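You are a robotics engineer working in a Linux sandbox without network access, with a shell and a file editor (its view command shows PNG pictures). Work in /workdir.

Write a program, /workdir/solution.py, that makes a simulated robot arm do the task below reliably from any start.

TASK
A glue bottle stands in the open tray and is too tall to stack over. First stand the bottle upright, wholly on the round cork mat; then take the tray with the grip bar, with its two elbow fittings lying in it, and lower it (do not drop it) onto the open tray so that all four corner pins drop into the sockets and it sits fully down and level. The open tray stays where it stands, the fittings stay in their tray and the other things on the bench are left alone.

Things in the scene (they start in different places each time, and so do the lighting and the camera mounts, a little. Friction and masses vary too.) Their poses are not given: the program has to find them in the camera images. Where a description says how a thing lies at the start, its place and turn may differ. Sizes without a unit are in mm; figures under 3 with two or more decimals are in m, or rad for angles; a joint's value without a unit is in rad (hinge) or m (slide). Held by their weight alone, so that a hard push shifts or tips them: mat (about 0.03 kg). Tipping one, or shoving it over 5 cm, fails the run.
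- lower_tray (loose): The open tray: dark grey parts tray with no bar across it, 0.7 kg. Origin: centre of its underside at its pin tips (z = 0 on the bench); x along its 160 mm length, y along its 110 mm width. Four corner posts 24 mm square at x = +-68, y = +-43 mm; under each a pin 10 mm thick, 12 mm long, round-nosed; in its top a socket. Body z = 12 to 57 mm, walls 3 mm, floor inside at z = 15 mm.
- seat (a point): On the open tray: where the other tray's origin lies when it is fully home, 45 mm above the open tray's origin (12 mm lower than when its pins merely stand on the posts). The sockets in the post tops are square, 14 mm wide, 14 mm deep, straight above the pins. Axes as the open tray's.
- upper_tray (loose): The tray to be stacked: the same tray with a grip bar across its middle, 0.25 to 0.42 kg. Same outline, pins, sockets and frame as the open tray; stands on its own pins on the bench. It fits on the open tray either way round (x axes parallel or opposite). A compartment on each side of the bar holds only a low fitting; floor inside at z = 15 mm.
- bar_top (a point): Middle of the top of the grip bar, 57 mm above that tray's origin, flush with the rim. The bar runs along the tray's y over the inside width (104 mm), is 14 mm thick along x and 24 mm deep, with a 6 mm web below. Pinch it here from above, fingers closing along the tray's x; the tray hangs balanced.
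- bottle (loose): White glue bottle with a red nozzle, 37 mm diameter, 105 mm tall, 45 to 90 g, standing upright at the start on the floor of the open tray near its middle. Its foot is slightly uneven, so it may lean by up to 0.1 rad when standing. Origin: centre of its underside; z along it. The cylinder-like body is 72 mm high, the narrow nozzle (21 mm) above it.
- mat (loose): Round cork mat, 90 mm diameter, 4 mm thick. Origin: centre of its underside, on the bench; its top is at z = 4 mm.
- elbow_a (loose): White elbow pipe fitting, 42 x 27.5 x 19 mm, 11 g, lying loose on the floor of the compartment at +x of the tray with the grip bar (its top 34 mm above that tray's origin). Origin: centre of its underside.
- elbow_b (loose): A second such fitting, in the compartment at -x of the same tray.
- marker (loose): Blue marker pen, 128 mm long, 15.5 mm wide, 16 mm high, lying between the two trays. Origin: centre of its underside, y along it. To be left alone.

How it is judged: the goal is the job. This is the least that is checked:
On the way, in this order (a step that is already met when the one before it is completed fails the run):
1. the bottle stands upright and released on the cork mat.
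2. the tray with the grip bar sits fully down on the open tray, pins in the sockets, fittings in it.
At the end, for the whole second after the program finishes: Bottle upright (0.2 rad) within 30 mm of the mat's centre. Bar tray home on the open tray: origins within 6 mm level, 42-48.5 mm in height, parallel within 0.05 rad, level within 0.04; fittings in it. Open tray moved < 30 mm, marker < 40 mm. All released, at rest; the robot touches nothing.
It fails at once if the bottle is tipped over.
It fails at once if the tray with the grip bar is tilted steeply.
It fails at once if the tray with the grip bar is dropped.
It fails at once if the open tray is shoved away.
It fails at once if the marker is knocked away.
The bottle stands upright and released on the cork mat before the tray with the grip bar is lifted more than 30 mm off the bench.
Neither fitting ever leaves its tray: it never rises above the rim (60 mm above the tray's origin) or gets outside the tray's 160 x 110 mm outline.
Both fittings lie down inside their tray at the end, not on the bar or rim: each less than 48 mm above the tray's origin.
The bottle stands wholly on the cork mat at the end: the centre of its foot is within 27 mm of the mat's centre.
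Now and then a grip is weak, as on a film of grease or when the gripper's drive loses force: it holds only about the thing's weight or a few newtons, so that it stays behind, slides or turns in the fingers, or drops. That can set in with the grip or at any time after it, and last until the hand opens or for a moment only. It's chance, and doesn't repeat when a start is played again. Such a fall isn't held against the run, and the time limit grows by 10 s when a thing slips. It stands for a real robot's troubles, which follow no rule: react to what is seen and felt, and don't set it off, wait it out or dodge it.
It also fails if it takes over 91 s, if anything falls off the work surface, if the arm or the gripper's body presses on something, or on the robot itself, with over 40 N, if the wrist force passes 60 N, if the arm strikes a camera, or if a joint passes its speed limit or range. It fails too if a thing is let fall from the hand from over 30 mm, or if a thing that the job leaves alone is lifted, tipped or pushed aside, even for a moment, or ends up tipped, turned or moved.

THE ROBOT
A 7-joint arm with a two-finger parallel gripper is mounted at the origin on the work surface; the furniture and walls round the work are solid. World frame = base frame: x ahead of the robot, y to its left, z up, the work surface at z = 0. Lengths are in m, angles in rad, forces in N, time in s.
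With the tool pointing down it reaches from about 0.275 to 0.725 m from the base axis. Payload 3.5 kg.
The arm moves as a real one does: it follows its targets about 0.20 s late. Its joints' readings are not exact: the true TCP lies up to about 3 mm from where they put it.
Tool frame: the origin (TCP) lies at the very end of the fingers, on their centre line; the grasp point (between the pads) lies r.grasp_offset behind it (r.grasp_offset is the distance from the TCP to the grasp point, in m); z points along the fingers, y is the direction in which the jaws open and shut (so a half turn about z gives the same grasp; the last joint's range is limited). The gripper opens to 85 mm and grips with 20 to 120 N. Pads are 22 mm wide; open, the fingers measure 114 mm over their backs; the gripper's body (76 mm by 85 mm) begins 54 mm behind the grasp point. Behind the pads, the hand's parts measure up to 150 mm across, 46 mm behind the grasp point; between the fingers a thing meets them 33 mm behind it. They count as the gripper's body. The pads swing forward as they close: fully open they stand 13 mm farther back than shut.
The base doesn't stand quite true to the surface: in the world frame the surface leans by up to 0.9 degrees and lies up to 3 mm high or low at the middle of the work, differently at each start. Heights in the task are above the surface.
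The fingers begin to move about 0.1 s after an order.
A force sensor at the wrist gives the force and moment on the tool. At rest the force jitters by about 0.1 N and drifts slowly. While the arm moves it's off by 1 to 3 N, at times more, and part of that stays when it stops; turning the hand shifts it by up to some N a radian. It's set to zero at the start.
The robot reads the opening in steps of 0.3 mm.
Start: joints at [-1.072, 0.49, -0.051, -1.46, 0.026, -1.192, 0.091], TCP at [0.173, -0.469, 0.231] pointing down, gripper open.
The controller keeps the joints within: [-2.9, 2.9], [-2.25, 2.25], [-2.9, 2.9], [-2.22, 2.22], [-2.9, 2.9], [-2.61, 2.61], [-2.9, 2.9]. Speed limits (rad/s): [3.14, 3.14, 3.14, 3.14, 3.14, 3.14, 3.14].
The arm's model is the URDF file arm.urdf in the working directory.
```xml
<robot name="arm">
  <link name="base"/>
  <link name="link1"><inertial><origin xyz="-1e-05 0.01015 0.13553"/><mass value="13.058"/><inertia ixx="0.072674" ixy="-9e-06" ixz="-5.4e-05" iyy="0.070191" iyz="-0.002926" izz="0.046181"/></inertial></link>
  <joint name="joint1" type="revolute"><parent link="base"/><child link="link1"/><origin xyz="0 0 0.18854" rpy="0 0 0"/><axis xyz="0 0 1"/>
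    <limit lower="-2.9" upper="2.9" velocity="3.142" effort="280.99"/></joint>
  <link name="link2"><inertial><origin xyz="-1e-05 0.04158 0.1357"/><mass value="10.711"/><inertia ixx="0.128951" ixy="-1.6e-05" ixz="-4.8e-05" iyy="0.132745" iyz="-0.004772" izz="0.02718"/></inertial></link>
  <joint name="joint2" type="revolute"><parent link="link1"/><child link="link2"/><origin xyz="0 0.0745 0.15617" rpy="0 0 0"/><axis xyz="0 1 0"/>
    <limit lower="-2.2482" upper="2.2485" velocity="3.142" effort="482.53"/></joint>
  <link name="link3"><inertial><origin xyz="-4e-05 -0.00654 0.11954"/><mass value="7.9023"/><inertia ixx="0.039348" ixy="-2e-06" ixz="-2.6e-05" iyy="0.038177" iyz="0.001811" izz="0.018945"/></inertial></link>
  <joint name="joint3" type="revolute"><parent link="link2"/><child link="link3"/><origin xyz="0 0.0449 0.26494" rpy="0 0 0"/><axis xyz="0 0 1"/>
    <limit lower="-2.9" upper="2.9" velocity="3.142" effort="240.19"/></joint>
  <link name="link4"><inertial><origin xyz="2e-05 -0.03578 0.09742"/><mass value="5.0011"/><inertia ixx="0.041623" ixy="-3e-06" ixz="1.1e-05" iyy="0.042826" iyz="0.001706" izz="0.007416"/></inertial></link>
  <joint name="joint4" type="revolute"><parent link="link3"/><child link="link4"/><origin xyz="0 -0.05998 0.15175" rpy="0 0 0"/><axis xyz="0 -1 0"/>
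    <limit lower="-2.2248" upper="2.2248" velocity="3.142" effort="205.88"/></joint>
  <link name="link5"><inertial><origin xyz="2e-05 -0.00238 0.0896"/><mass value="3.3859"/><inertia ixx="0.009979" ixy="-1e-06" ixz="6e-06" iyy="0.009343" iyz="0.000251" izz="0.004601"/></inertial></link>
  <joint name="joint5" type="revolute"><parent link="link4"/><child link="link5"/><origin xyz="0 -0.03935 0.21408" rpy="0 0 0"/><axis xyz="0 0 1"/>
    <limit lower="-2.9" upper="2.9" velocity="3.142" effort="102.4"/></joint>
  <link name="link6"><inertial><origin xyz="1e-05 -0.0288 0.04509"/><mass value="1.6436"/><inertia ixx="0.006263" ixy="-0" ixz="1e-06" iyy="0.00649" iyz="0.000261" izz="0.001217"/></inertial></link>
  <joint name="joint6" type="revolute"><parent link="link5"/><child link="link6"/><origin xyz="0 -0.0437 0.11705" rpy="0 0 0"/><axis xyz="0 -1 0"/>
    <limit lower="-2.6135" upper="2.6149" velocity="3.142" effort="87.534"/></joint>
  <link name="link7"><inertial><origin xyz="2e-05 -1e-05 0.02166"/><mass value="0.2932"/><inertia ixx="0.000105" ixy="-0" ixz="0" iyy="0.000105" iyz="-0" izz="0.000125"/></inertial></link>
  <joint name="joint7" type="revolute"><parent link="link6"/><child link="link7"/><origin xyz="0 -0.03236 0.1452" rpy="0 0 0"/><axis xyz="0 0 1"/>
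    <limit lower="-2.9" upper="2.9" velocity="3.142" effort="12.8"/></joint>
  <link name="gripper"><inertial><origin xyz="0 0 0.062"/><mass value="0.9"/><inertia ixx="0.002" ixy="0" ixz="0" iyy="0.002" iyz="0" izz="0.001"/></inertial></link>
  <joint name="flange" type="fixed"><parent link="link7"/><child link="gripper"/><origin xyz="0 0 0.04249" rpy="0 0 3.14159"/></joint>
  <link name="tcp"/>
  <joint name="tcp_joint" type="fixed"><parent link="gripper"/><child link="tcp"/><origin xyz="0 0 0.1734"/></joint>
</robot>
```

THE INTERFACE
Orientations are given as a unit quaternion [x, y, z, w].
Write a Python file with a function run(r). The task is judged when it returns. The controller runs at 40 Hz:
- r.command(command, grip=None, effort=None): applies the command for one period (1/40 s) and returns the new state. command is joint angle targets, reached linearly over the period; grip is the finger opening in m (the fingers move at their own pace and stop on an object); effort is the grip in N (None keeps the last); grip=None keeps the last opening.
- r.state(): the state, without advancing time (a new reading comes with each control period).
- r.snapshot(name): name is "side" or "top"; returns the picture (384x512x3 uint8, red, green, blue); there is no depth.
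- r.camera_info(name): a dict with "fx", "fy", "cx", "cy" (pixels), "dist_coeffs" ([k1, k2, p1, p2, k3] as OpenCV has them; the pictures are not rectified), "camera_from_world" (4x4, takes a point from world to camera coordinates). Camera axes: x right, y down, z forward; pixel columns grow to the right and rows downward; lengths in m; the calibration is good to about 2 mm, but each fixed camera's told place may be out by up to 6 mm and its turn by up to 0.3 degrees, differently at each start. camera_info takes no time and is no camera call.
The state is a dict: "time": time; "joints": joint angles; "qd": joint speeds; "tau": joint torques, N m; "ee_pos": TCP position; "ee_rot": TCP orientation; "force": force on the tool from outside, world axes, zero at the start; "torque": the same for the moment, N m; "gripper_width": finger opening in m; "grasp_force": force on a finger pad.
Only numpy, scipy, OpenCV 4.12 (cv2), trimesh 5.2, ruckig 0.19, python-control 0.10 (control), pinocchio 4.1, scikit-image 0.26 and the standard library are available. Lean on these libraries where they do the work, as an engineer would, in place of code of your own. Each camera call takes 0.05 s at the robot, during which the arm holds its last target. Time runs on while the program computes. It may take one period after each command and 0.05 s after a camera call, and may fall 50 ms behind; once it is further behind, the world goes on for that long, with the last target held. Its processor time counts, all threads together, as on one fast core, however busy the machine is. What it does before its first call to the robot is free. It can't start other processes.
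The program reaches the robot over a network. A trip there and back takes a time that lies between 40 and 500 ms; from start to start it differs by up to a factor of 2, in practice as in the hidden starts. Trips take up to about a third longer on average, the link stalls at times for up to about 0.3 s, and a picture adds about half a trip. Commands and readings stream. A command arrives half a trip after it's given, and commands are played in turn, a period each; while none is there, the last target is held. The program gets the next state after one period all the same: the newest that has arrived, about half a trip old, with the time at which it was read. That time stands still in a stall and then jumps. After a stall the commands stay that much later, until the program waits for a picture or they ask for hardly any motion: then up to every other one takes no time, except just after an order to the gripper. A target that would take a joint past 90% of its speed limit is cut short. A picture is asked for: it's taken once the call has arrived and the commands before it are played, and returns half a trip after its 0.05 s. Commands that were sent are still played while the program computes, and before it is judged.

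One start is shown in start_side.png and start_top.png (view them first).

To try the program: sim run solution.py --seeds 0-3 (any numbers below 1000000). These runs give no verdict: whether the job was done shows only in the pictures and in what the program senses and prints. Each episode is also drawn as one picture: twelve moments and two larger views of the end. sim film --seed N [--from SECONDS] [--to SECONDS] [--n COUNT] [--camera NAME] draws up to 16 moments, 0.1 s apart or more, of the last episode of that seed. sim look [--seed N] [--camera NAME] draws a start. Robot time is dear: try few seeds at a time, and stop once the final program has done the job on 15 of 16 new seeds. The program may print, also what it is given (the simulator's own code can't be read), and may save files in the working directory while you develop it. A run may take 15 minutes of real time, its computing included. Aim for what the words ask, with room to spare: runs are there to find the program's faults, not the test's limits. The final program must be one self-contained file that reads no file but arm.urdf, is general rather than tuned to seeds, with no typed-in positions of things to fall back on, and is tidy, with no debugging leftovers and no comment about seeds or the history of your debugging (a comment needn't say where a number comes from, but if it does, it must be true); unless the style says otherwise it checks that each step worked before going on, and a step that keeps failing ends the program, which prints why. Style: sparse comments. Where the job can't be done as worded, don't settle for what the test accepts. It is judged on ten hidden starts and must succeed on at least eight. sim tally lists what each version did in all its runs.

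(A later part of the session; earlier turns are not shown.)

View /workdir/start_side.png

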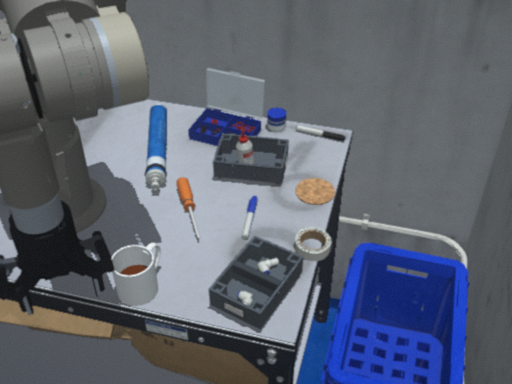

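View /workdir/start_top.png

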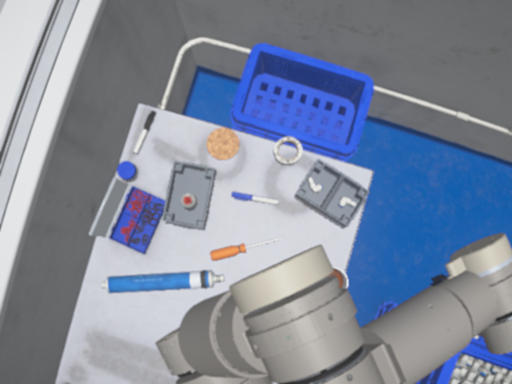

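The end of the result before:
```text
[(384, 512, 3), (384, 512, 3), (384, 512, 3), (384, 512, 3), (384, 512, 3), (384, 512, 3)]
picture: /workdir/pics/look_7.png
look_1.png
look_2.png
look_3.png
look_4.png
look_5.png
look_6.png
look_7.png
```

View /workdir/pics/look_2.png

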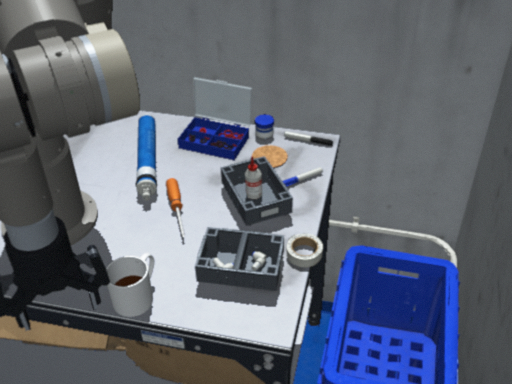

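```bash
cd /workdir; mkdir -p looks; for s in $(seq 0 23); do for c in side top; do p=$(sim look --seed $s --camera $c | awk '{print $2}'); mv $p looks/${c}_$s.png; done; done; python3 -c "
import cv2,numpy as np
for c in ['side','top']:
  ims=[cv2.imread(f'looks/{c}_{i}.png') for i in range(12)]
  cv2.imwrite(f'pics/m_{c}.png',np.vstack([np.hstack(ims[i*4:i*4+4]) for i in range(3)]))
"
```

View /workdir/pics/m_side.png

View /workdir/pics/m_top.png

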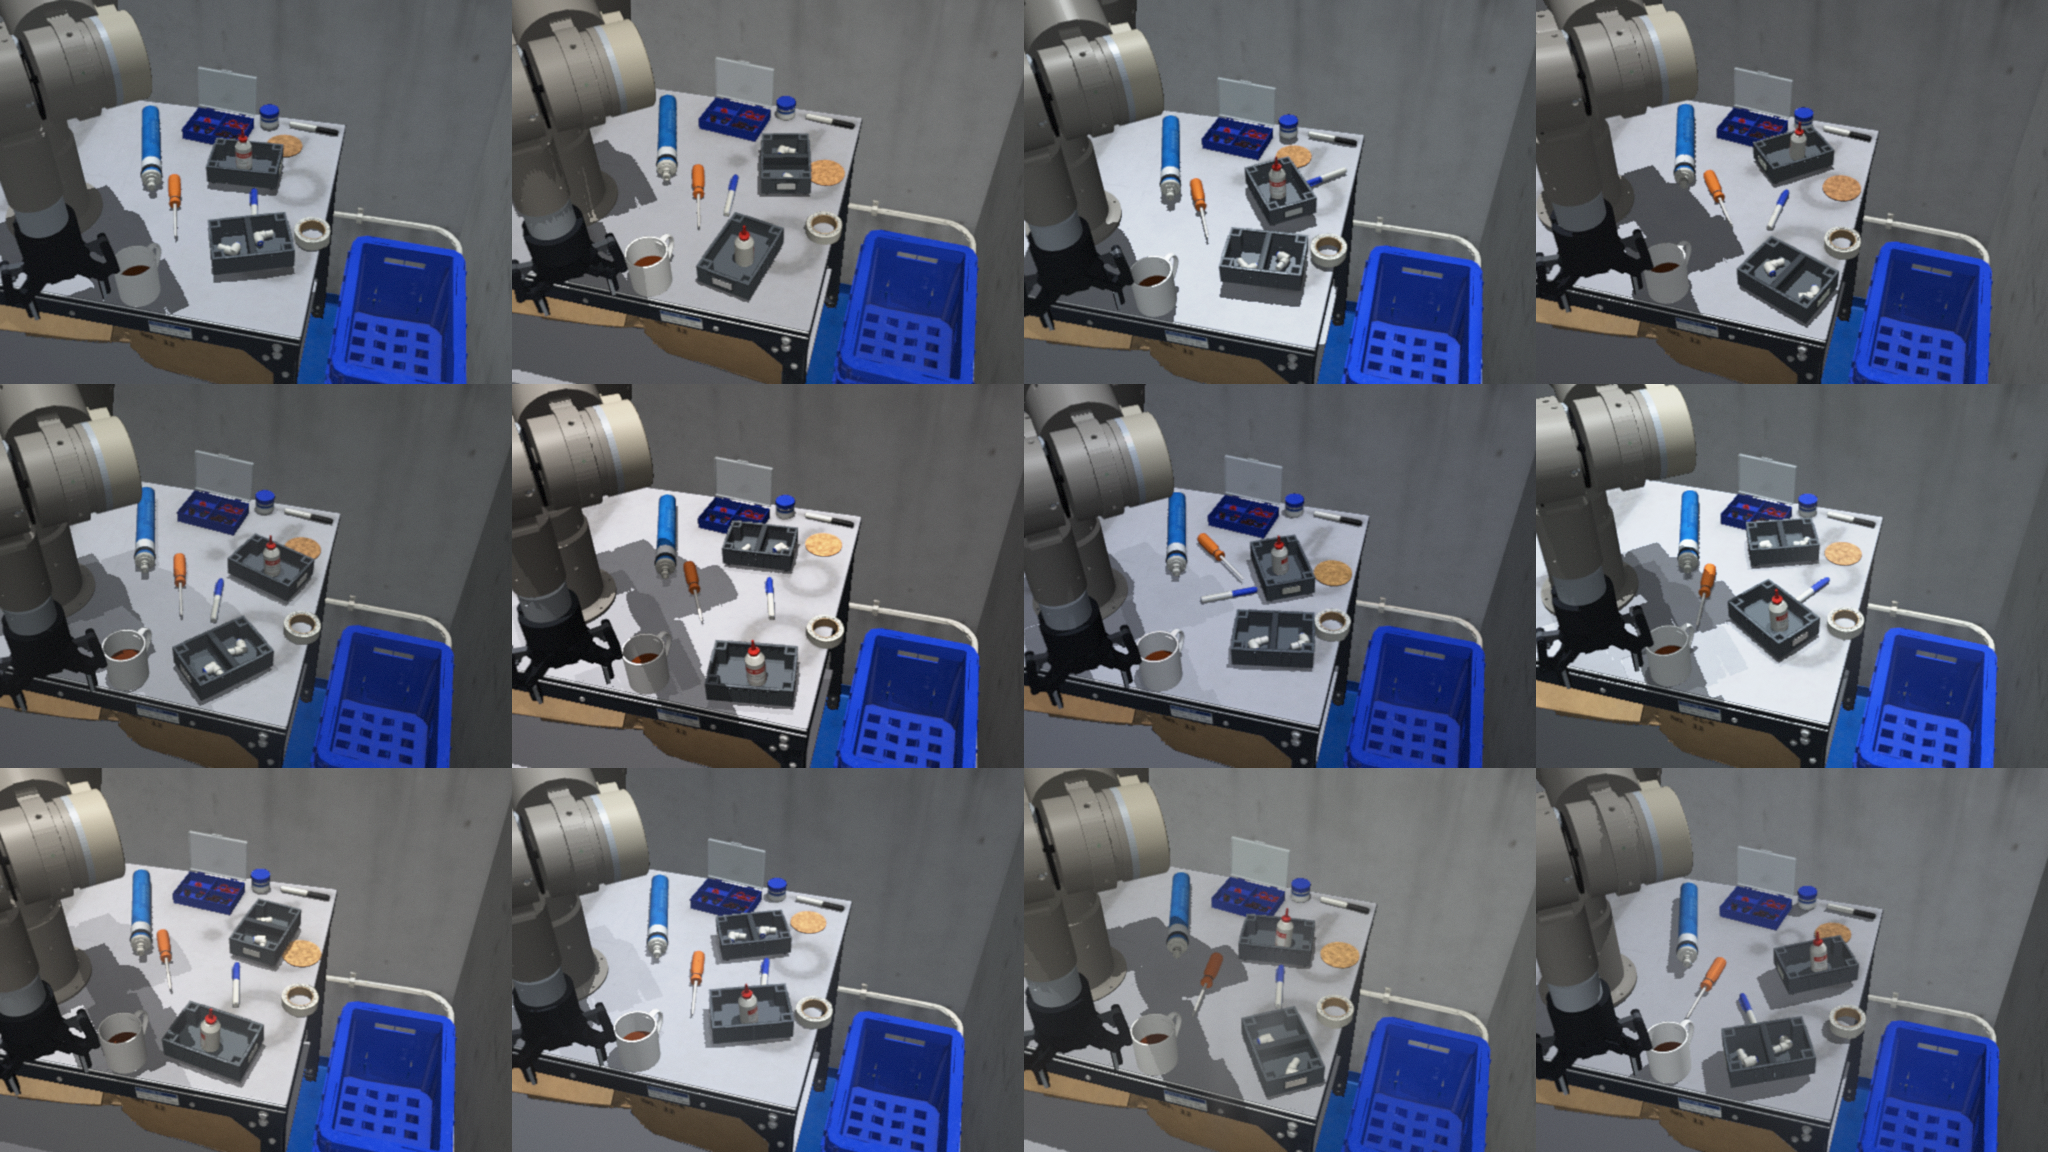

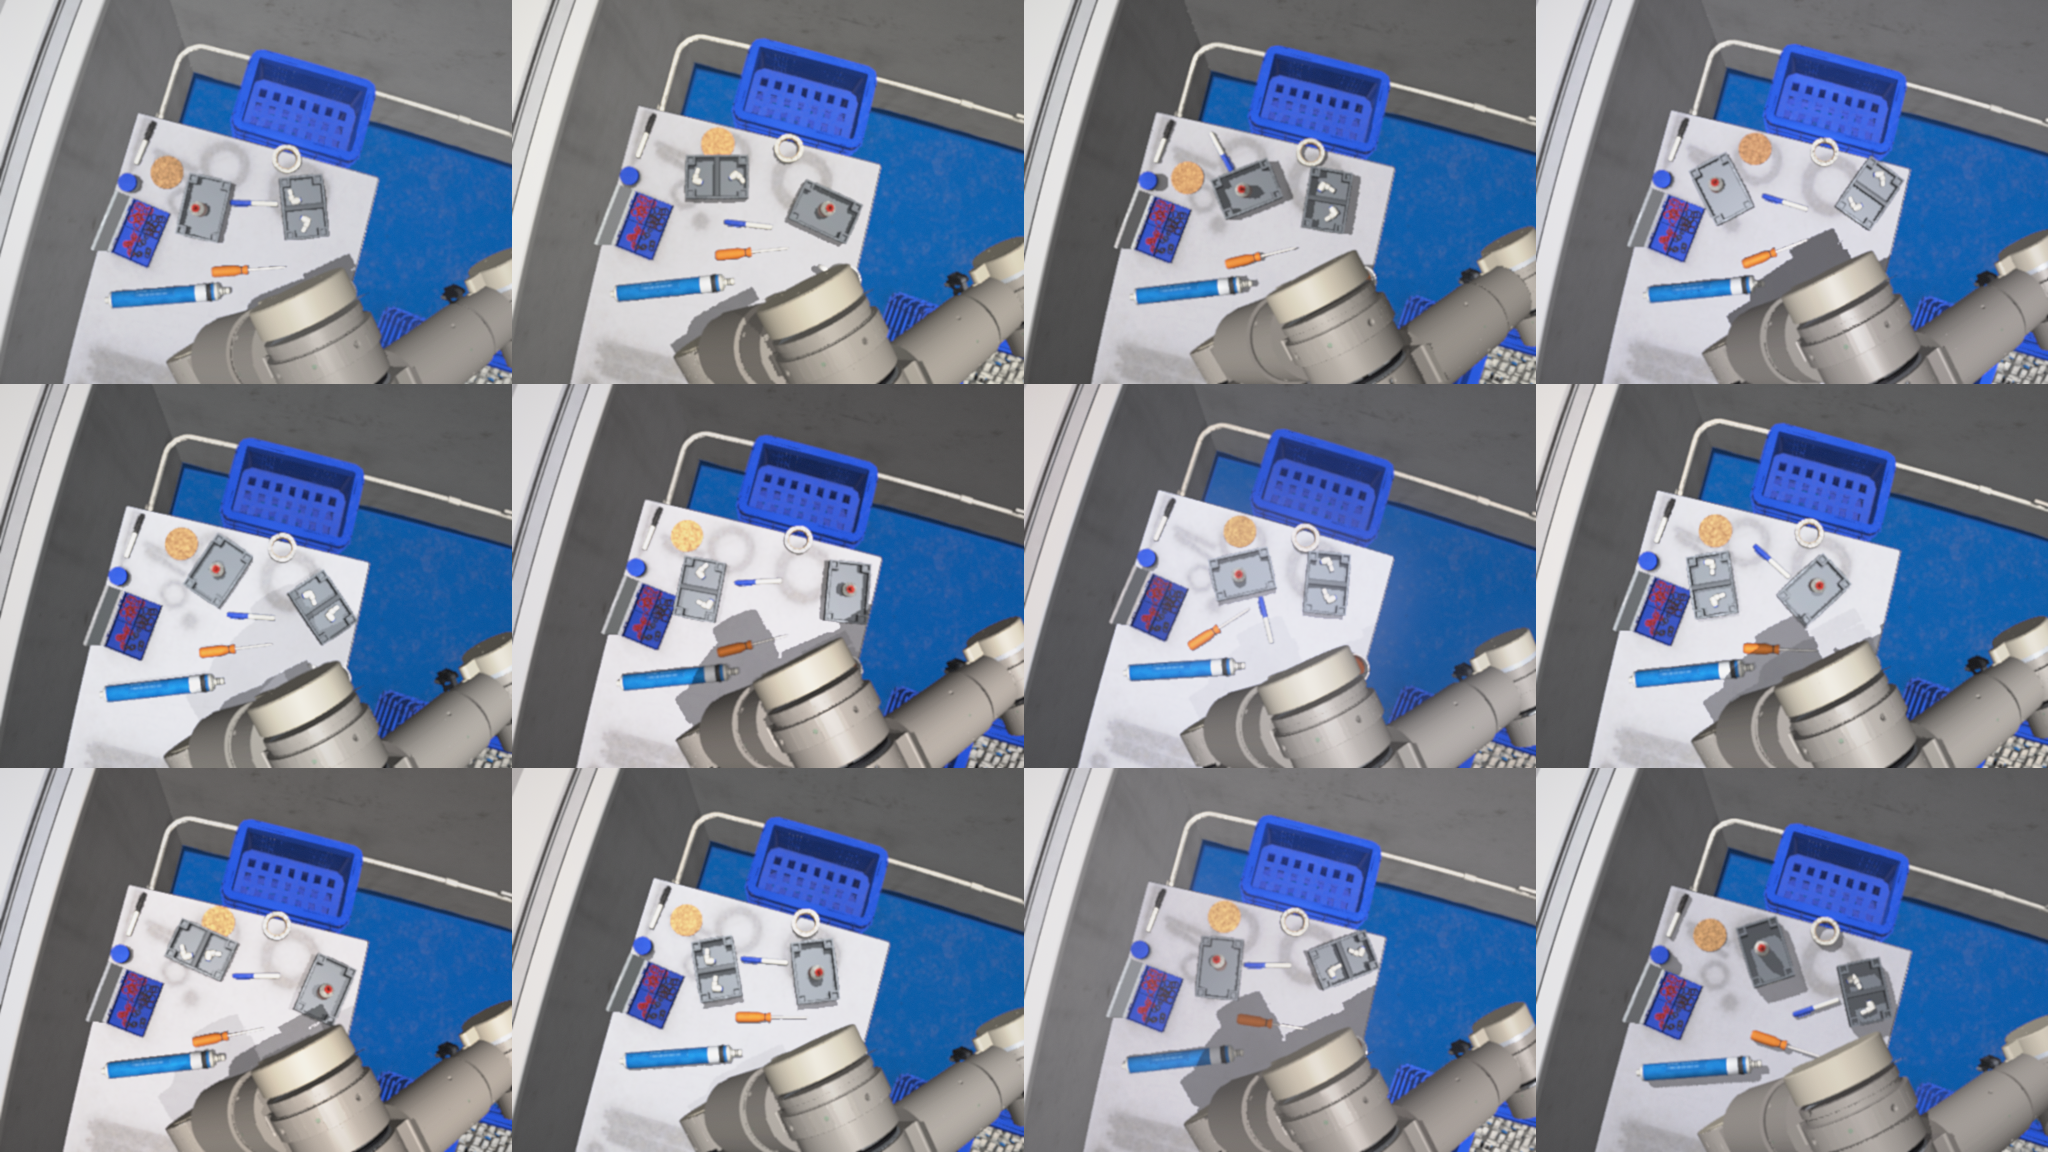

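```bash
cd /workdir; mkdir -p data; cat > probe.py <<'E'
import numpy as np, pickle, time, os
def run(r):
    d={'info':{n:r.camera_info(n) for n in ('side','top')},'go':r.grasp_offset}
    s=r.state(); d['s']=s
    d['im']={'side':[],'top':[]}
    for k in range(2):
        for n in ('side','top'):
            d['im'][n].append(r.snapshot(n)); print(n,r.state()['time'])
    n=len(os.listdir('data'))
    pickle.dump(d,open(f'data/p_{time.time_ns()}.pkl','wb'))
    print(d['info'],d['go'],s, [a for a in dir(r) if not a.startswith('_')])
E
time sim run probe.py --seeds 0-1; ls data
```

```text
seed 0: ran (2.23 s)
  peaks (forces smoothed over 0.04 s; joint_speed as a share of its limit): {'wrist_N': 0.06, 'joint_speed': 0.0}
  printed:
    side 0.1667
    top 0.3833
    side 0.6417
    top 0.8667
    {'side': {'fx': 623.5052907484072, 'fy': 623.5052907484072, 'cx': 254.8031071213916, 'cy': 193.37402760973558, 'dist_coeffs': array([0.02063866, 0.        , 0.        , 0.        , 0.        ]), 'camera_from_world': array([[ 0.99923839, -0.03415088, -0.01887745, -0.43745207],
           [-0.03658071, -0.65143646, -0.75782082,  0.04175709],
           [ 0.01358279,  0.7579342 , -0.65218958,  1.37602111],
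           [ 0.        ,  0.        ,  0.        ,  1.        ]])}, 'top': {'fx': 520.9381036179417, 'fy': 520.9381036179417, 'cx': 249.83675653009982, 'cy': 194.7741893447, 'dist_coeffs': array([-0.21001864,  0.        ,  0.        ,  0.        ,  0.        ]), 'camera_from_world': array([[ 0.00266866, -0.99997485, -0.00657131, -0.0155127 ],
           [-0.99558076, -0.00203995, -0.09388716,  0.46214766],
           [ 0.09387139,  0.00679282, -0.99556116,  1.33937025],
           [ 0.        ,  0.        ,  0.        ,  1.        ]])}} 0.0187 {'time': 0.0, 'joints': array([-1.07151451,  0.48994528, -0.04892156, -1.46665241,  0.02671987,
           -1.192312  ,  0.09110426]), 'qd': array([-0.00030043, -0.0011107 , -0.00081459,  0.00043833,  0.00122198,
            0.00284669,  0.00017492]), 'tau': array([-3.88713188e-01, -7.43918168e+01, -7.40845109e+00,  2.30908082e+01,
           -2.00130240e+00,  1.22980435e-02,  5.29926011e-03]), 'ee_pos': array([ 0.17304703, -0.46581964,  0.22903222]), 'ee_rot': array([ 0.8208382 , -0.57115026, -0.00248657, -0.00241816]), 'force': array([0., 0., 0.]), 'torque': array([-0.0038196 , -0.00247066, -0.00574529]), 'grasp_force': 0.0, 'gripper_width': 0.08554199999999999} ['Unreachable', 'camera_info', 'command', 'grasp_offset', 'snapshot', 'state']
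seed 1: ran (2.23 s)
  peaks (forces smoothed over 0.04 s; joint_speed as a share of its limit): {'wrist_N': 0.25, 'joint_speed': 0.0}
  printed:
    side 0.175
    top 0.3667
    side 0.6417
    top 0.875
    {'side': {'fx': 623.5052907484072, 'fy': 623.5052907484072, 'cx': 254.8031071213916, 'cy': 193.37402760973558, 'dist_coeffs': array([0.02063866, 0.        , 0.        , 0.        , 0.        ]), 'camera_from_world': array([[ 0.99971289, -0.01086233, -0.0213578 , -0.43972829],
           [-0.02303128, -0.68153302, -0.73142485,  0.01223729],
           [-0.00661107,  0.73170674, -0.68158751,  1.39501054],
           [ 0.        ,  0.        ,  0.        ,  1.        ]])}, 'top': {'fx': 520.9381036179417, 'fy': 520.9381036179417, 'cx': 249.83675653009982, 'cy': 194.7741893447, 'dist_coeffs': array([-0.21001864,  0.        ,  0.        ,  0.        ,  0.        ]), 'camera_from_world': array([[-0.01920162, -0.99979559,  0.00633036, -0.02367417],
           [-0.99817842,  0.0188076 , -0.05732458,  0.4291908 ],
           [ 0.0571938 , -0.00741955, -0.99833552,  1.34808081],
           [ 0.        ,  0.        ,  0.        ,  1.        ]])}} 0.0187 {'time': 0.0, 'joints': array([-1.07167179,  0.49769812, -0.04902085, -1.46661878,  0.02671149,
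           -1.19228383,  0.09109853]), 'qd': array([-0.00155207,  0.00511664,  0.00416516, -0.0011597 ,  0.00251627,
            0.00081156,  0.00067837]), 'tau': array([ 6.28427891e-01, -6.41000350e+01, -6.96640531e+00,  2.28554784e+01,
           -1.94286281e+00, -2.10722482e-02,  5.13517369e-03]), 'ee_pos': array([ 0.1724963 , -0.46508037,  0.22524237]), 'ee_rot': array([ 0.82075222, -0.57123866, -0.00593884, -0.00411261]), 'force': array([0., 0., 0.]), 'torque': array([ 0.00566951, -0.01297157,  0.00383777]), 'grasp_force': 0.0, 'gripper_width': 0.08554199999999999} ['Unreachable', 'camera_info', 'command', 'grasp_offset', 'snapshot', 'state']
2 run
p_1799216964619616688.pkl
p_1799216964873084559.pkl

real	0m3.440s
user	0m0.017s
sys	0m0.005s
```

```bash
cd /workdir; rm data/*; cat > probe.py <<'E'
import numpy as np, pickle, time, os
def run(r):
    d={'info':{n:r.camera_info(n) for n in ('side','top')}}
    d['im']={n:r.snapshot(n) for n in ('side','top')}
    t=time.time_ns()
    pickle.dump(d,open(f'data/p_{t}.pkl','wb'))
    print('file',t,r.state()['time'])
E
sim run probe.py --seeds 0-29 > probe.log; grep -E "^seed|file" probe.log | paste - - | awk '{gsub(":","",$2); print $2,$4,$8; system("mv data/p_"$7".pkl data/s"$2".pkl")}' | tr '\n' ';'; ls data; sim tally
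```

```text
0 (1.75 0.3833;1 (1.75 0.3667;2 (1.8 0.45;3 (1.66 0.3167;4 (1.66 0.3167;5 (1.9 0.5417;6 (1.77 0.4167;7 (1.7 0.35;8 (1.72 0.3833;9 (1.68 0.3417;10 (1.7 0.3417;11 (1.79 0.35;12 (1.63 0.3;13 (1.7 0.35;14 (1.67 0.325;15 (1.79 0.425;16 (1.67 0.325;17 (1.82 0.4583;18 (1.76 0.4;19 (1.78 0.4167;20 (1.66 0.325;21 (1.63 0.2917;22 (1.78 0.4333;23 (1.64 0.3;24 (1.83 0.475;25 (1.73 0.3833;26 (1.77 0.4;27 (1.68 0.3333;28 (1.65 0.3083;29 (1.66 0.3167;s0.pkl
s1.pkl
s10.pkl
s11.pkl
s12.pkl
s13.pkl
s14.pkl
s15.pkl
s16.pkl
s17.pkl
s18.pkl
s19.pkl
s2.pkl
s20.pkl
s21.pkl
s22.pkl
s23.pkl
s24.pkl
s25.pkl
s26.pkl
s27.pkl
s28.pkl
s29.pkl
s3.pkl
s4.pkl
s5.pkl
s6.pkl
s7.pkl
s8.pkl
s9.pkl
version 1, probe.py: 2 runs, on seeds 0-1; peak wrist force 0 N, highest fall 0 mm, largest shift of a thing to be left alone 0 mm
version 2, probe.py: 30 runs, on seeds 0-29; peak wrist force 0 N, highest fall 0 mm, largest shift of a thing to be left alone 0 mm
The program as it stands hasn't run.
```

```bash
cd /workdir; cat > zoom.py <<'E'
import cv2,numpy as np,pickle,sys
rows=[]
for s in sys.argv[1:]:
    d=pickle.load(open(f'data/s{s}.pkl','rb'))
    a=d['im']['top'][110:270,130:390,::-1]; b=d['im']['side'][110:340,170:350,::-1]
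    a=cv2.resize(a,None,fx=5,fy=5,interpolation=cv2.INTER_CUBIC); b=cv2.resize(b,(626,800),interpolation=cv2.INTER_CUBIC)
    rows.append(np.hstack([a,b]))
cv2.imwrite('pics/z.png',np.vstack(rows))
E
python3 zoom.py 1 11; python3 -c "
import pickle,numpy as np
np.set_printoptions(precision=3,suppress=True)
for s in range(8):
  d=pickle.load(open(f'data/s{s}.pkl','rb'))
  print([np.linalg.inv(d['info'][n]['camera_from_world'])[:3,3] for n in ('side','top')],[(d['info'][n]['fx'],d['info'][n]['dist_coeffs'][0]) for n in ('side','top')])
"
```

View /workdir/pics/z.png

```text
[array([ 0.42 , -1.031,  0.921]), array([ 0.334, -0.024,  1.377])] [(623.5052907484072, np.float64(0.020638655244447343)), (520.9381036179417, np.float64(-0.21001864362005454))]
[array([ 0.449, -1.017,  0.95 ]), array([ 0.351, -0.022,  1.371])] [(623.5052907484072, np.float64(0.020638655244447343)), (520.9381036179417, np.float64(-0.21001864362005454))]
[array([ 0.44 , -1.033,  0.934]), array([ 0.316, -0.045,  1.397])] [(623.5052907484072, np.float64(0.020638655244447343)), (520.9381036179417, np.float64(-0.21001864362005454))]
[array([ 0.405, -1.03 ,  0.934]), array([ 0.315, -0.037,  1.389])] [(623.5052907484072, np.float64(0.020638655244447343)), (520.9381036179417, np.float64(-0.21001864362005454))]
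[array([ 0.435, -1.014,  0.956]), array([ 0.348, -0.021,  1.37 ])] [(623.5052907484072, np.float64(0.020638655244447343)), (520.9381036179417, np.float64(-0.21001864362005454))]
[array([ 0.449, -1.04 ,  0.922]), array([ 0.311, -0.042,  1.395])] [(623.5052907484072, np.float64(0.020638655244447343)), (520.9381036179417, np.float64(-0.21001864362005454))]
[array([ 0.433, -1.03 ,  0.951]), array([ 0.333, -0.047,  1.401])] [(623.5052907484072, np.float64(0.020638655244447343)), (520.9381036179417, np.float64(-0.21001864362005454))]
[array([ 0.415, -1.053,  0.91 ]), array([ 0.326, -0.031,  1.367])] [(623.5052907484072, np.float64(0.020638655244447343)), (520.9381036179417, np.float64(-0.21001864362005454))]
```

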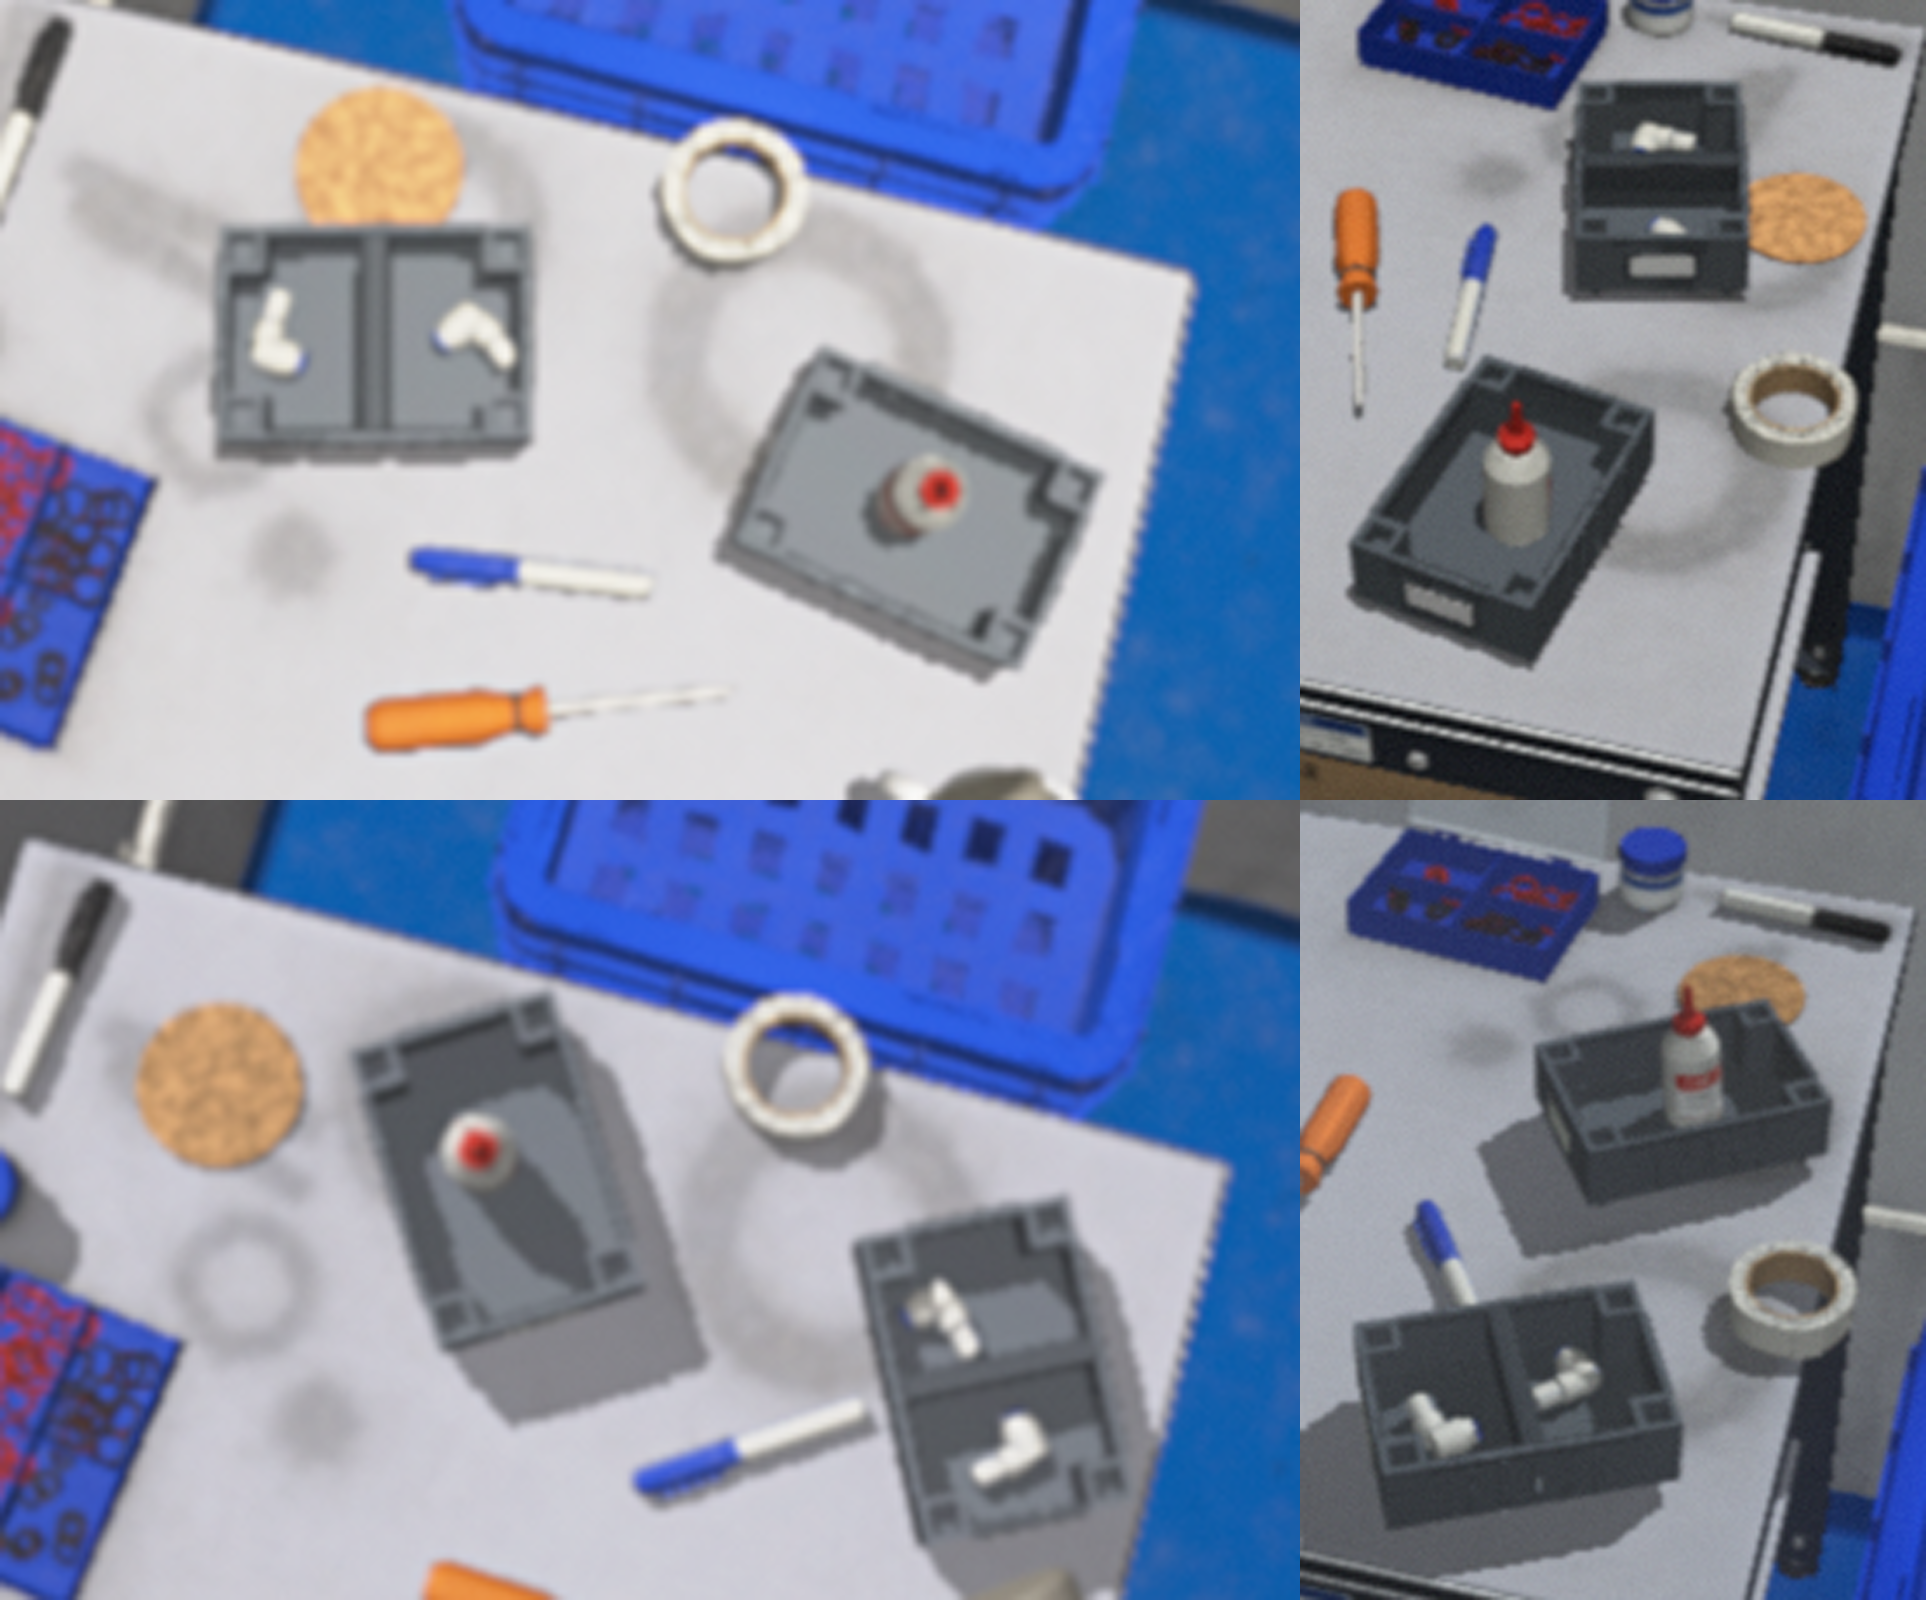

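```bash
cd /workdir; cat > vis.py <<'E'
import cv2
import numpy as np
from scipy.spatial.transform import Rotation

cv2.setNumThreads(1)
TRAY_L, TRAY_W, RIM, BELLY, FLOOR = 0.160, 0.110, 0.057, 0.012, 0.015
UP = np.array([0.0, 0.0, 1.0])

def pose(p, yaw=0.0):
    T = np.eye(4)
    T[:3, :3] = Rotation.from_euler("z", yaw).as_matrix()
    T[:3, 3] = p
    return T

def apply(T, pts):
    return np.asarray(pts) @ T[:3, :3].T + T[:3, 3]

def yaw_of(T):
    return np.arctan2(T[1, 0], T[0, 0])

def nudged(T, d):
    out = T.copy()
    out[:3, 3] += d[:3]
    out[:3, :3] = Rotation.from_rotvec(d[3:]).as_matrix() @ T[:3, :3]
    return out

class Camera:
    def __init__(self, info):
        self.K = np.array([[info["fx"], 0, info["cx"]], [0, info["fy"], info["cy"]], [0, 0, 1]])
        self.dist = np.asarray(info["dist_coeffs"], float)
        self.T = np.array(info["camera_from_world"], float)

    @property
    def centre(self):
        return -self.T[:3, :3].T @ self.T[:3, 3]

    def project(self, pts):
        p = apply(self.T, pts)
        x, y = p[..., 0] / p[..., 2], p[..., 1] / p[..., 2]
        k1, k2, p1, p2, k3 = self.dist
        r2 = x * x + y * y
        g = 1 + r2 * (k1 + r2 * (k2 + r2 * k3))
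        u = x * g + 2 * p1 * x * y + p2 * (r2 + 2 * x * x)
        v = y * g + p1 * (r2 + 2 * y * y) + 2 * p2 * x * y
        return np.stack([u * self.K[0, 0] + self.K[0, 2], v * self.K[1, 1] + self.K[1, 2]], -1)

    def rays(self, uv):
        n = cv2.undistortPoints(np.asarray(uv, float).reshape(-1, 1, 2), self.K, self.dist)[:, 0]
        d = np.c_[n, np.ones(len(n))] @ self.T[:3, :3]
        return d / np.linalg.norm(d, axis=1, keepdims=True)

    def on_plane(self, uv, z):
        d = self.rays(uv)
        return self.centre + d * ((z - self.centre[2]) / d[:, 2:])

    def rectify(self, image, xs, ys, z):
        X, Y = np.meshgrid(xs, ys)
        uv = self.project(np.stack([X, Y, np.full_like(X, z)], -1)).astype(np.float32)
        return cv2.remap(image, uv, None, cv2.INTER_LINEAR, borderMode=cv2.BORDER_REPLICATE)

def tray_faces(bar):
    """The tray as a height field: its faces, their normals, shade classes and cells."""
    xs = np.array([-80, -77, -75, -61, -56, -7, 7, 56, 61, 75, 77, 80]) / 1000
    ys = np.array([-55, -52, -50, -36, -31, 31, 36, 50, 52, 55]) / 1000
    X, Y = np.abs(np.meshgrid((xs[1:] + xs[:-1]) / 2, (ys[1:] + ys[:-1]) / 2, indexing="ij"))
    h = np.full(X.shape, FLOOR)
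    h[(X > 0.077) | (Y > 0.052) | ((X > 0.056) & (Y > 0.031)) | (bar & (X < 0.007))] = RIM
    h[(abs(X - 0.068) < 0.007) & (abs(Y - 0.043) < 0.007)] = RIM - 0.014
    around = np.pad(h, 1, constant_values=BELLY)
    faces = []
    for (i, j), z in np.ndenumerate(h):
        c = [(xs[i], ys[j]), (xs[i + 1], ys[j]), (xs[i + 1], ys[j + 1]), (xs[i], ys[j + 1])]
        for k, (di, dj) in enumerate([(0, -1), (1, 0), (0, 1), (-1, 0)]):
            low, a, b = around[i + 1 + di, j + 1 + dj], c[k], c[(k + 1) % 4]
            if low < z:
                shade = 3 + abs(di) + 2 * (low == BELLY)
                faces.append(([(*a, low), (*b, low), (*b, z), (*a, z)], (di, dj, 0), shade, (i, j)))
        faces.append(([(*p, z) for p in c], UP, 1 if z == RIM else 2, (i, j)))
    return [np.array(column) for column in zip(*faces)] + [xs, ys]

TRAY = {bar: tray_faces(bar) for bar in (False, True)}
SHADES, FINE, BLUR = 7, 4, 0.8
BOX = np.array([(x * TRAY_L / 2, y * TRAY_W / 2, z) for x in (-1, 1) for y in (-1, 1) for z in (BELLY, RIM)])

def draw_tray(cam, T, bar, origin, size):
    """How much of each pixel of a window each shade class covers; class 0 is the background."""
    quads, normals, shades, cells, xs, ys = TRAY[bar]
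    eye = apply(np.linalg.inv(T), cam.centre)
    seen = np.flatnonzero(np.sum((eye - quads[:, 0]) * normals, 1) > 0)
    near = np.array([np.searchsorted(xs, eye[0]), np.searchsorted(ys, eye[1])]) - 1
    seen = seen[np.argsort(-np.abs(cells[seen] - near).sum(1), kind="stable")]
    uv = (cam.project(apply(T, quads[seen])) - origin + 0.5) * FINE - 0.5
    labels = np.zeros((size[1] * FINE, size[0] * FINE), np.uint8)
    for quad, shade in zip(np.round(uv * 16).astype(np.int32), shades[seen].tolist()):
        cv2.fillConvexPoly(labels, quad, shade, shift=4)
    cover = [cv2.resize(cv2.compare(labels, k, cv2.CMP_EQ), size, interpolation=cv2.INTER_AREA) for k in range(SHADES)]
    return smooth(np.dstack(cover).astype(np.float32) / 255, BLUR)

def smooth(a, sigma):
    return cv2.GaussianBlur(a, (0, 0), sigma)

def find_rects(cams, ims, n=6, dbg=None):
    step = 0.004
    xs, ys = np.arange(0.16, 0.84, step), np.arange(-0.48, 0.48, step)
    grads = []
    for name, cam in cams.items():
        g = np.log(ims[name].astype(np.float32).mean(2) + 10)
        g = smooth(cam.rectify(g, xs, ys, RIM), 0.6)
        grads.append(np.gradient(g)[::-1])
    best = np.full((len(ys), len(xs)), -9.0, np.float32); arg = np.zeros_like(best)
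    for yaw in np.radians(np.arange(0, 180, 3)):
        ex = np.array([np.cos(yaw), np.sin(yaw)]); ey = np.array([-ex[1], ex[0]])
        total = 0
        for gx, gy in grads:
            for nrm, tan, half, length in ((ex, ey, TRAY_L / 2, TRAY_W), (ey, ex, TRAY_W / 2, TRAY_L)):
                across = gx * np.float32(nrm[0]) + gy * np.float32(nrm[1]); along = gx * np.float32(tan[0]) + gy * np.float32(tan[1])
                e = np.clip((np.abs(across) - 2*np.abs(along)) / 0.06, 0, 1)
                k = np.zeros((53, 53), np.float32)
                for s in (-1, 1):
                    a, b = [np.round((26 + (s * half * nrm + t * length / 2 * tan) / step) * 16).astype(int).tolist() for t in (-1, 1)]
                    cv2.line(k, a, b, 1.0, shift=4)
                total = total + np.sqrt(np.maximum(cv2.filter2D(e, -1, k / k.sum(), borderType=cv2.BORDER_CONSTANT),0))
        arg[total > best] = yaw; best = np.maximum(best, total)
    out = []
    if dbg is not None: dbg.append(best.copy())
    for _ in range(n):
        j, i = np.unravel_index(best.argmax(), best.shape)
        out.append((best[j, i] / 4, xs[i], ys[j], arg[j, i]))
        cv2.circle(best, (int(i), int(j)), 15, -9, -1)
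    return out
E
cat > t1.py <<'E'
from vis import *
import pickle,time
np.set_printoptions(precision=3,suppress=True)
tiles=[]
for s in range(30):
    d=pickle.load(open(f'data/s{s}.pkl','rb')); cams={n:Camera(i) for n,i in d['info'].items()}
    t=time.time(); c=find_rects(cams,d['im'],4); t=time.time()-t
    print(s,round(t,2),[np.array(x) for x in c])
    im=d['im']['top'][:,:,::-1].copy()
    for k,(sc,x,y,a) in enumerate(c[:3]):
        uv=cams['top'].project(apply(pose([x,y,0],a),BOX[[1,3,7,5]]))
        cv2.polylines(im,[np.round(uv*16).astype(np.int32)],True,[(0,255,0),(0,255,255),(0,0,255)][k],1,shift=4)
    tiles.append(im[90:300,100:400])
cv2.imwrite('pics/z.png',np.vstack([np.hstack(tiles[i*6:i*6+6]) for i in range(5)]))
E
python3 t1.py
```

View /workdir/pics/z.png

```text
0 0.43 [array([ 0.919,  0.428, -0.152,  0.105]), array([0.889, 0.424, 0.104, 2.932]), array([0.757, 0.36 , 0.26 , 2.827]), array([ 0.732,  0.496, -0.148,  0.   ])]
1 0.43 [array([ 0.775,  0.384, -0.2  ,  1.1  ]), array([0.773, 0.48 , 0.076, 1.518]), array([0.718, 0.476, 0.016, 1.571]), array([ 0.688,  0.708, -0.224,  1.309])]
2 0.44 [array([0.854, 0.46 , 0.048, 1.885]), array([ 0.853,  0.424, -0.164,  2.932]), array([0.752, 0.364, 0.26 , 2.775]), array([ 0.708,  0.496, -0.18 ,  2.88 ])]
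3 0.43 [array([ 0.842,  0.444, -0.244,  2.513]), array([0.82 , 0.456, 0.136, 0.471]), array([ 0.733,  0.68 , -0.072,  2.88 ]), array([ 0.683,  0.708, -0.264,  2.88 ])]
4 0.44 [array([0.918, 0.488, 0.04 , 2.513]), array([ 0.884,  0.388, -0.22 ,  0.576]), array([ 0.703,  0.672, -0.064,  2.827]), array([ 0.675,  0.448, -0.184,  0.576])]
5 0.43 [array([ 0.889,  0.412, -0.256,  3.037]), array([0.869, 0.424, 0.136, 2.932]), array([0.759, 0.36 , 0.26 , 2.827]), array([ 0.697,  0.472, -0.264,  2.985])]
6 0.42 [array([0.865, 0.452, 0.048, 1.833]), array([ 0.849,  0.432, -0.172,  3.089]), array([ 0.725,  0.508, -0.176,  3.089]), array([0.69 , 0.356, 0.26 , 2.723])]
7 0.41 [array([ 0.89 ,  0.404, -0.12 ,  2.251]), array([0.866, 0.42 , 0.136, 0.157]), array([0.733, 0.36 , 0.26 , 2.827]), array([ 0.723,  0.708, -0.26 ,  2.88 ])]
8 0.42 [array([0.853, 0.488, 0.08 , 1.1  ]), array([ 0.817,  0.38 , -0.236,  2.67 ]), array([0.69 , 0.524, 0.148, 1.1  ]), array([ 0.685,  0.684, -0.068,  2.88 ])]
9 0.42 [array([0.894, 0.42 , 0.104, 0.209]), array([ 0.854,  0.416, -0.152,  0.105]), array([ 0.72 ,  0.672, -0.064,  2.88 ]), array([ 0.718,  0.708, -0.26 ,  2.88 ])]
10 0.42 [array([ 0.849,  0.448, -0.228,  1.885]), array([0.828, 0.432, 0.1  , 3.037]), array([0.739, 0.36 , 0.264, 2.775]), array([ 0.676,  0.688, -0.064,  2.88 ])]
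11 0.42 [array([ 0.856,  0.392, -0.224,  0.209]), array([0.815, 0.492, 0.028, 0.314]), array([ 0.683,  0.676, -0.068,  2.88 ]), array([ 0.648,  0.464, -0.212,  0.209])]
12 0.42 [array([ 0.922,  0.392, -0.228,  1.466]), array([0.899, 0.48 , 0.076, 2.147]), array([ 0.742,  0.388, -0.292,  1.466]), array([ 0.713,  0.676, -0.064,  2.932])]
13 0.42 [array([0.927, 0.476, 0.036, 0.   ]), array([ 0.835,  0.428, -0.236,  0.89 ]), array([0.72 , 0.36 , 0.26 , 2.827]), array([ 0.688,  0.684, -0.064,  2.88 ])]
14 0.41 [array([ 0.791,  0.412, -0.236,  2.88 ]), array([0.737, 0.508, 0.008, 0.785]), array([ 0.667,  0.648, -0.2  ,  1.361]), array([ 0.656,  0.664, -0.056,  2.827])]
15 0.41 [array([0.854, 0.42 , 0.128, 2.932]), array([ 0.824,  0.412, -0.228,  2.409]), array([ 0.687,  0.648, -0.204,  1.361]), array([ 0.666,  0.704, -0.228,  1.361])]
16 0.41 [array([0.882, 0.432, 0.076, 1.728]), array([ 0.869,  0.424, -0.164,  1.99 ]), array([ 0.702,  0.676, -0.068,  2.88 ]), array([0.686, 0.42 , 0.148, 1.728])]
17 0.42 [array([0.829, 0.42 , 0.008, 1.414]), array([ 0.773,  0.424, -0.204,  0.524]), array([ 0.694,  0.672, -0.064,  2.88 ]), array([ 0.683,  0.704, -0.228,  1.257])]
18 0.41 [array([0.894, 0.472, 0.016, 0.681]), array([ 0.885,  0.428, -0.172,  2.985]), array([0.786, 0.36 , 0.264, 2.775]), array([ 0.681,  0.488, -0.18 ,  2.985])]
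19 0.42 [array([0.902, 0.42 , 0.1  , 0.   ]), array([ 0.846,  0.412, -0.228,  3.089]), array([ 0.714,  0.68 , -0.06 ,  2.88 ]), array([ 0.713,  0.708, -0.252,  2.88 ])]
20 0.41 [array([ 0.805,  0.396, -0.168,  2.618]), array([0.76 , 0.44 , 0.1  , 0.733]), array([ 0.662,  0.68 , -0.068,  2.88 ]), array([ 0.634,  0.688, -0.248,  2.827])]
21 0.41 [array([ 0.831,  0.42 , -0.148,  2.932]), array([0.824, 0.424, 0.12 , 2.932]), array([ 0.732,  0.688, -0.06 ,  2.88 ]), array([ 0.728,  0.5  , -0.164,  2.88 ])]
22 0.41 [array([ 0.904,  0.416, -0.144,  0.052]), array([0.879, 0.416, 0.1  , 0.157]), array([ 0.709,  0.704, -0.264,  2.88 ]), array([ 0.704,  0.68 , -0.068,  2.827])]
23 0.41 [array([0.875, 0.464, 0.032, 2.566]), array([ 0.842,  0.42 , -0.156,  3.037]), array([ 0.789,  0.4  , -0.268,  2.985]), array([0.73 , 0.568, 0.18 , 2.88 ])]
24 0.41 [array([ 0.777,  0.444, -0.272,  2.88 ]), array([0.746, 0.444, 0.   , 2.251]), array([ 0.692,  0.676, -0.056,  2.88 ]), array([ 0.689,  0.708, -0.22 ,  1.361])]
25 0.41 [array([0.839, 0.516, 0.064, 1.676]), array([ 0.79 ,  0.4  , -0.192,  1.309]), array([0.706, 0.376, 0.252, 2.723]), array([0.705, 0.452, 0.056, 1.676])]
26 0.43 [array([0.867, 0.484, 0.048, 1.676]), array([ 0.813,  0.42 , -0.18 ,  2.985]), array([ 0.676,  0.472, -0.212,  1.257]), array([ 0.665,  0.644, -0.204,  1.309])]
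27 0.41 [array([0.901, 0.432, 0.024, 1.99 ]), array([ 0.894,  0.428, -0.164,  3.037]), array([0.733, 0.364, 0.256, 2.775]), array([ 0.724,  0.712, -0.26 ,  2.88 ])]
28 0.43 [array([ 0.855,  0.4  , -0.264,  2.827]), array([0.839, 0.42 , 0.112, 2.985]), array([ 0.725,  0.704, -0.252,  2.88 ]), array([ 0.709,  0.476, -0.284,  2.932])]
29 0.42 [array([0.91 , 0.508, 0.064, 2.251]), array([ 0.897,  0.412, -0.22 ,  0.995]), array([ 0.709,  0.676, -0.064,  2.88 ]), array([ 0.69 ,  0.368, -0.288,  1.047])]
```

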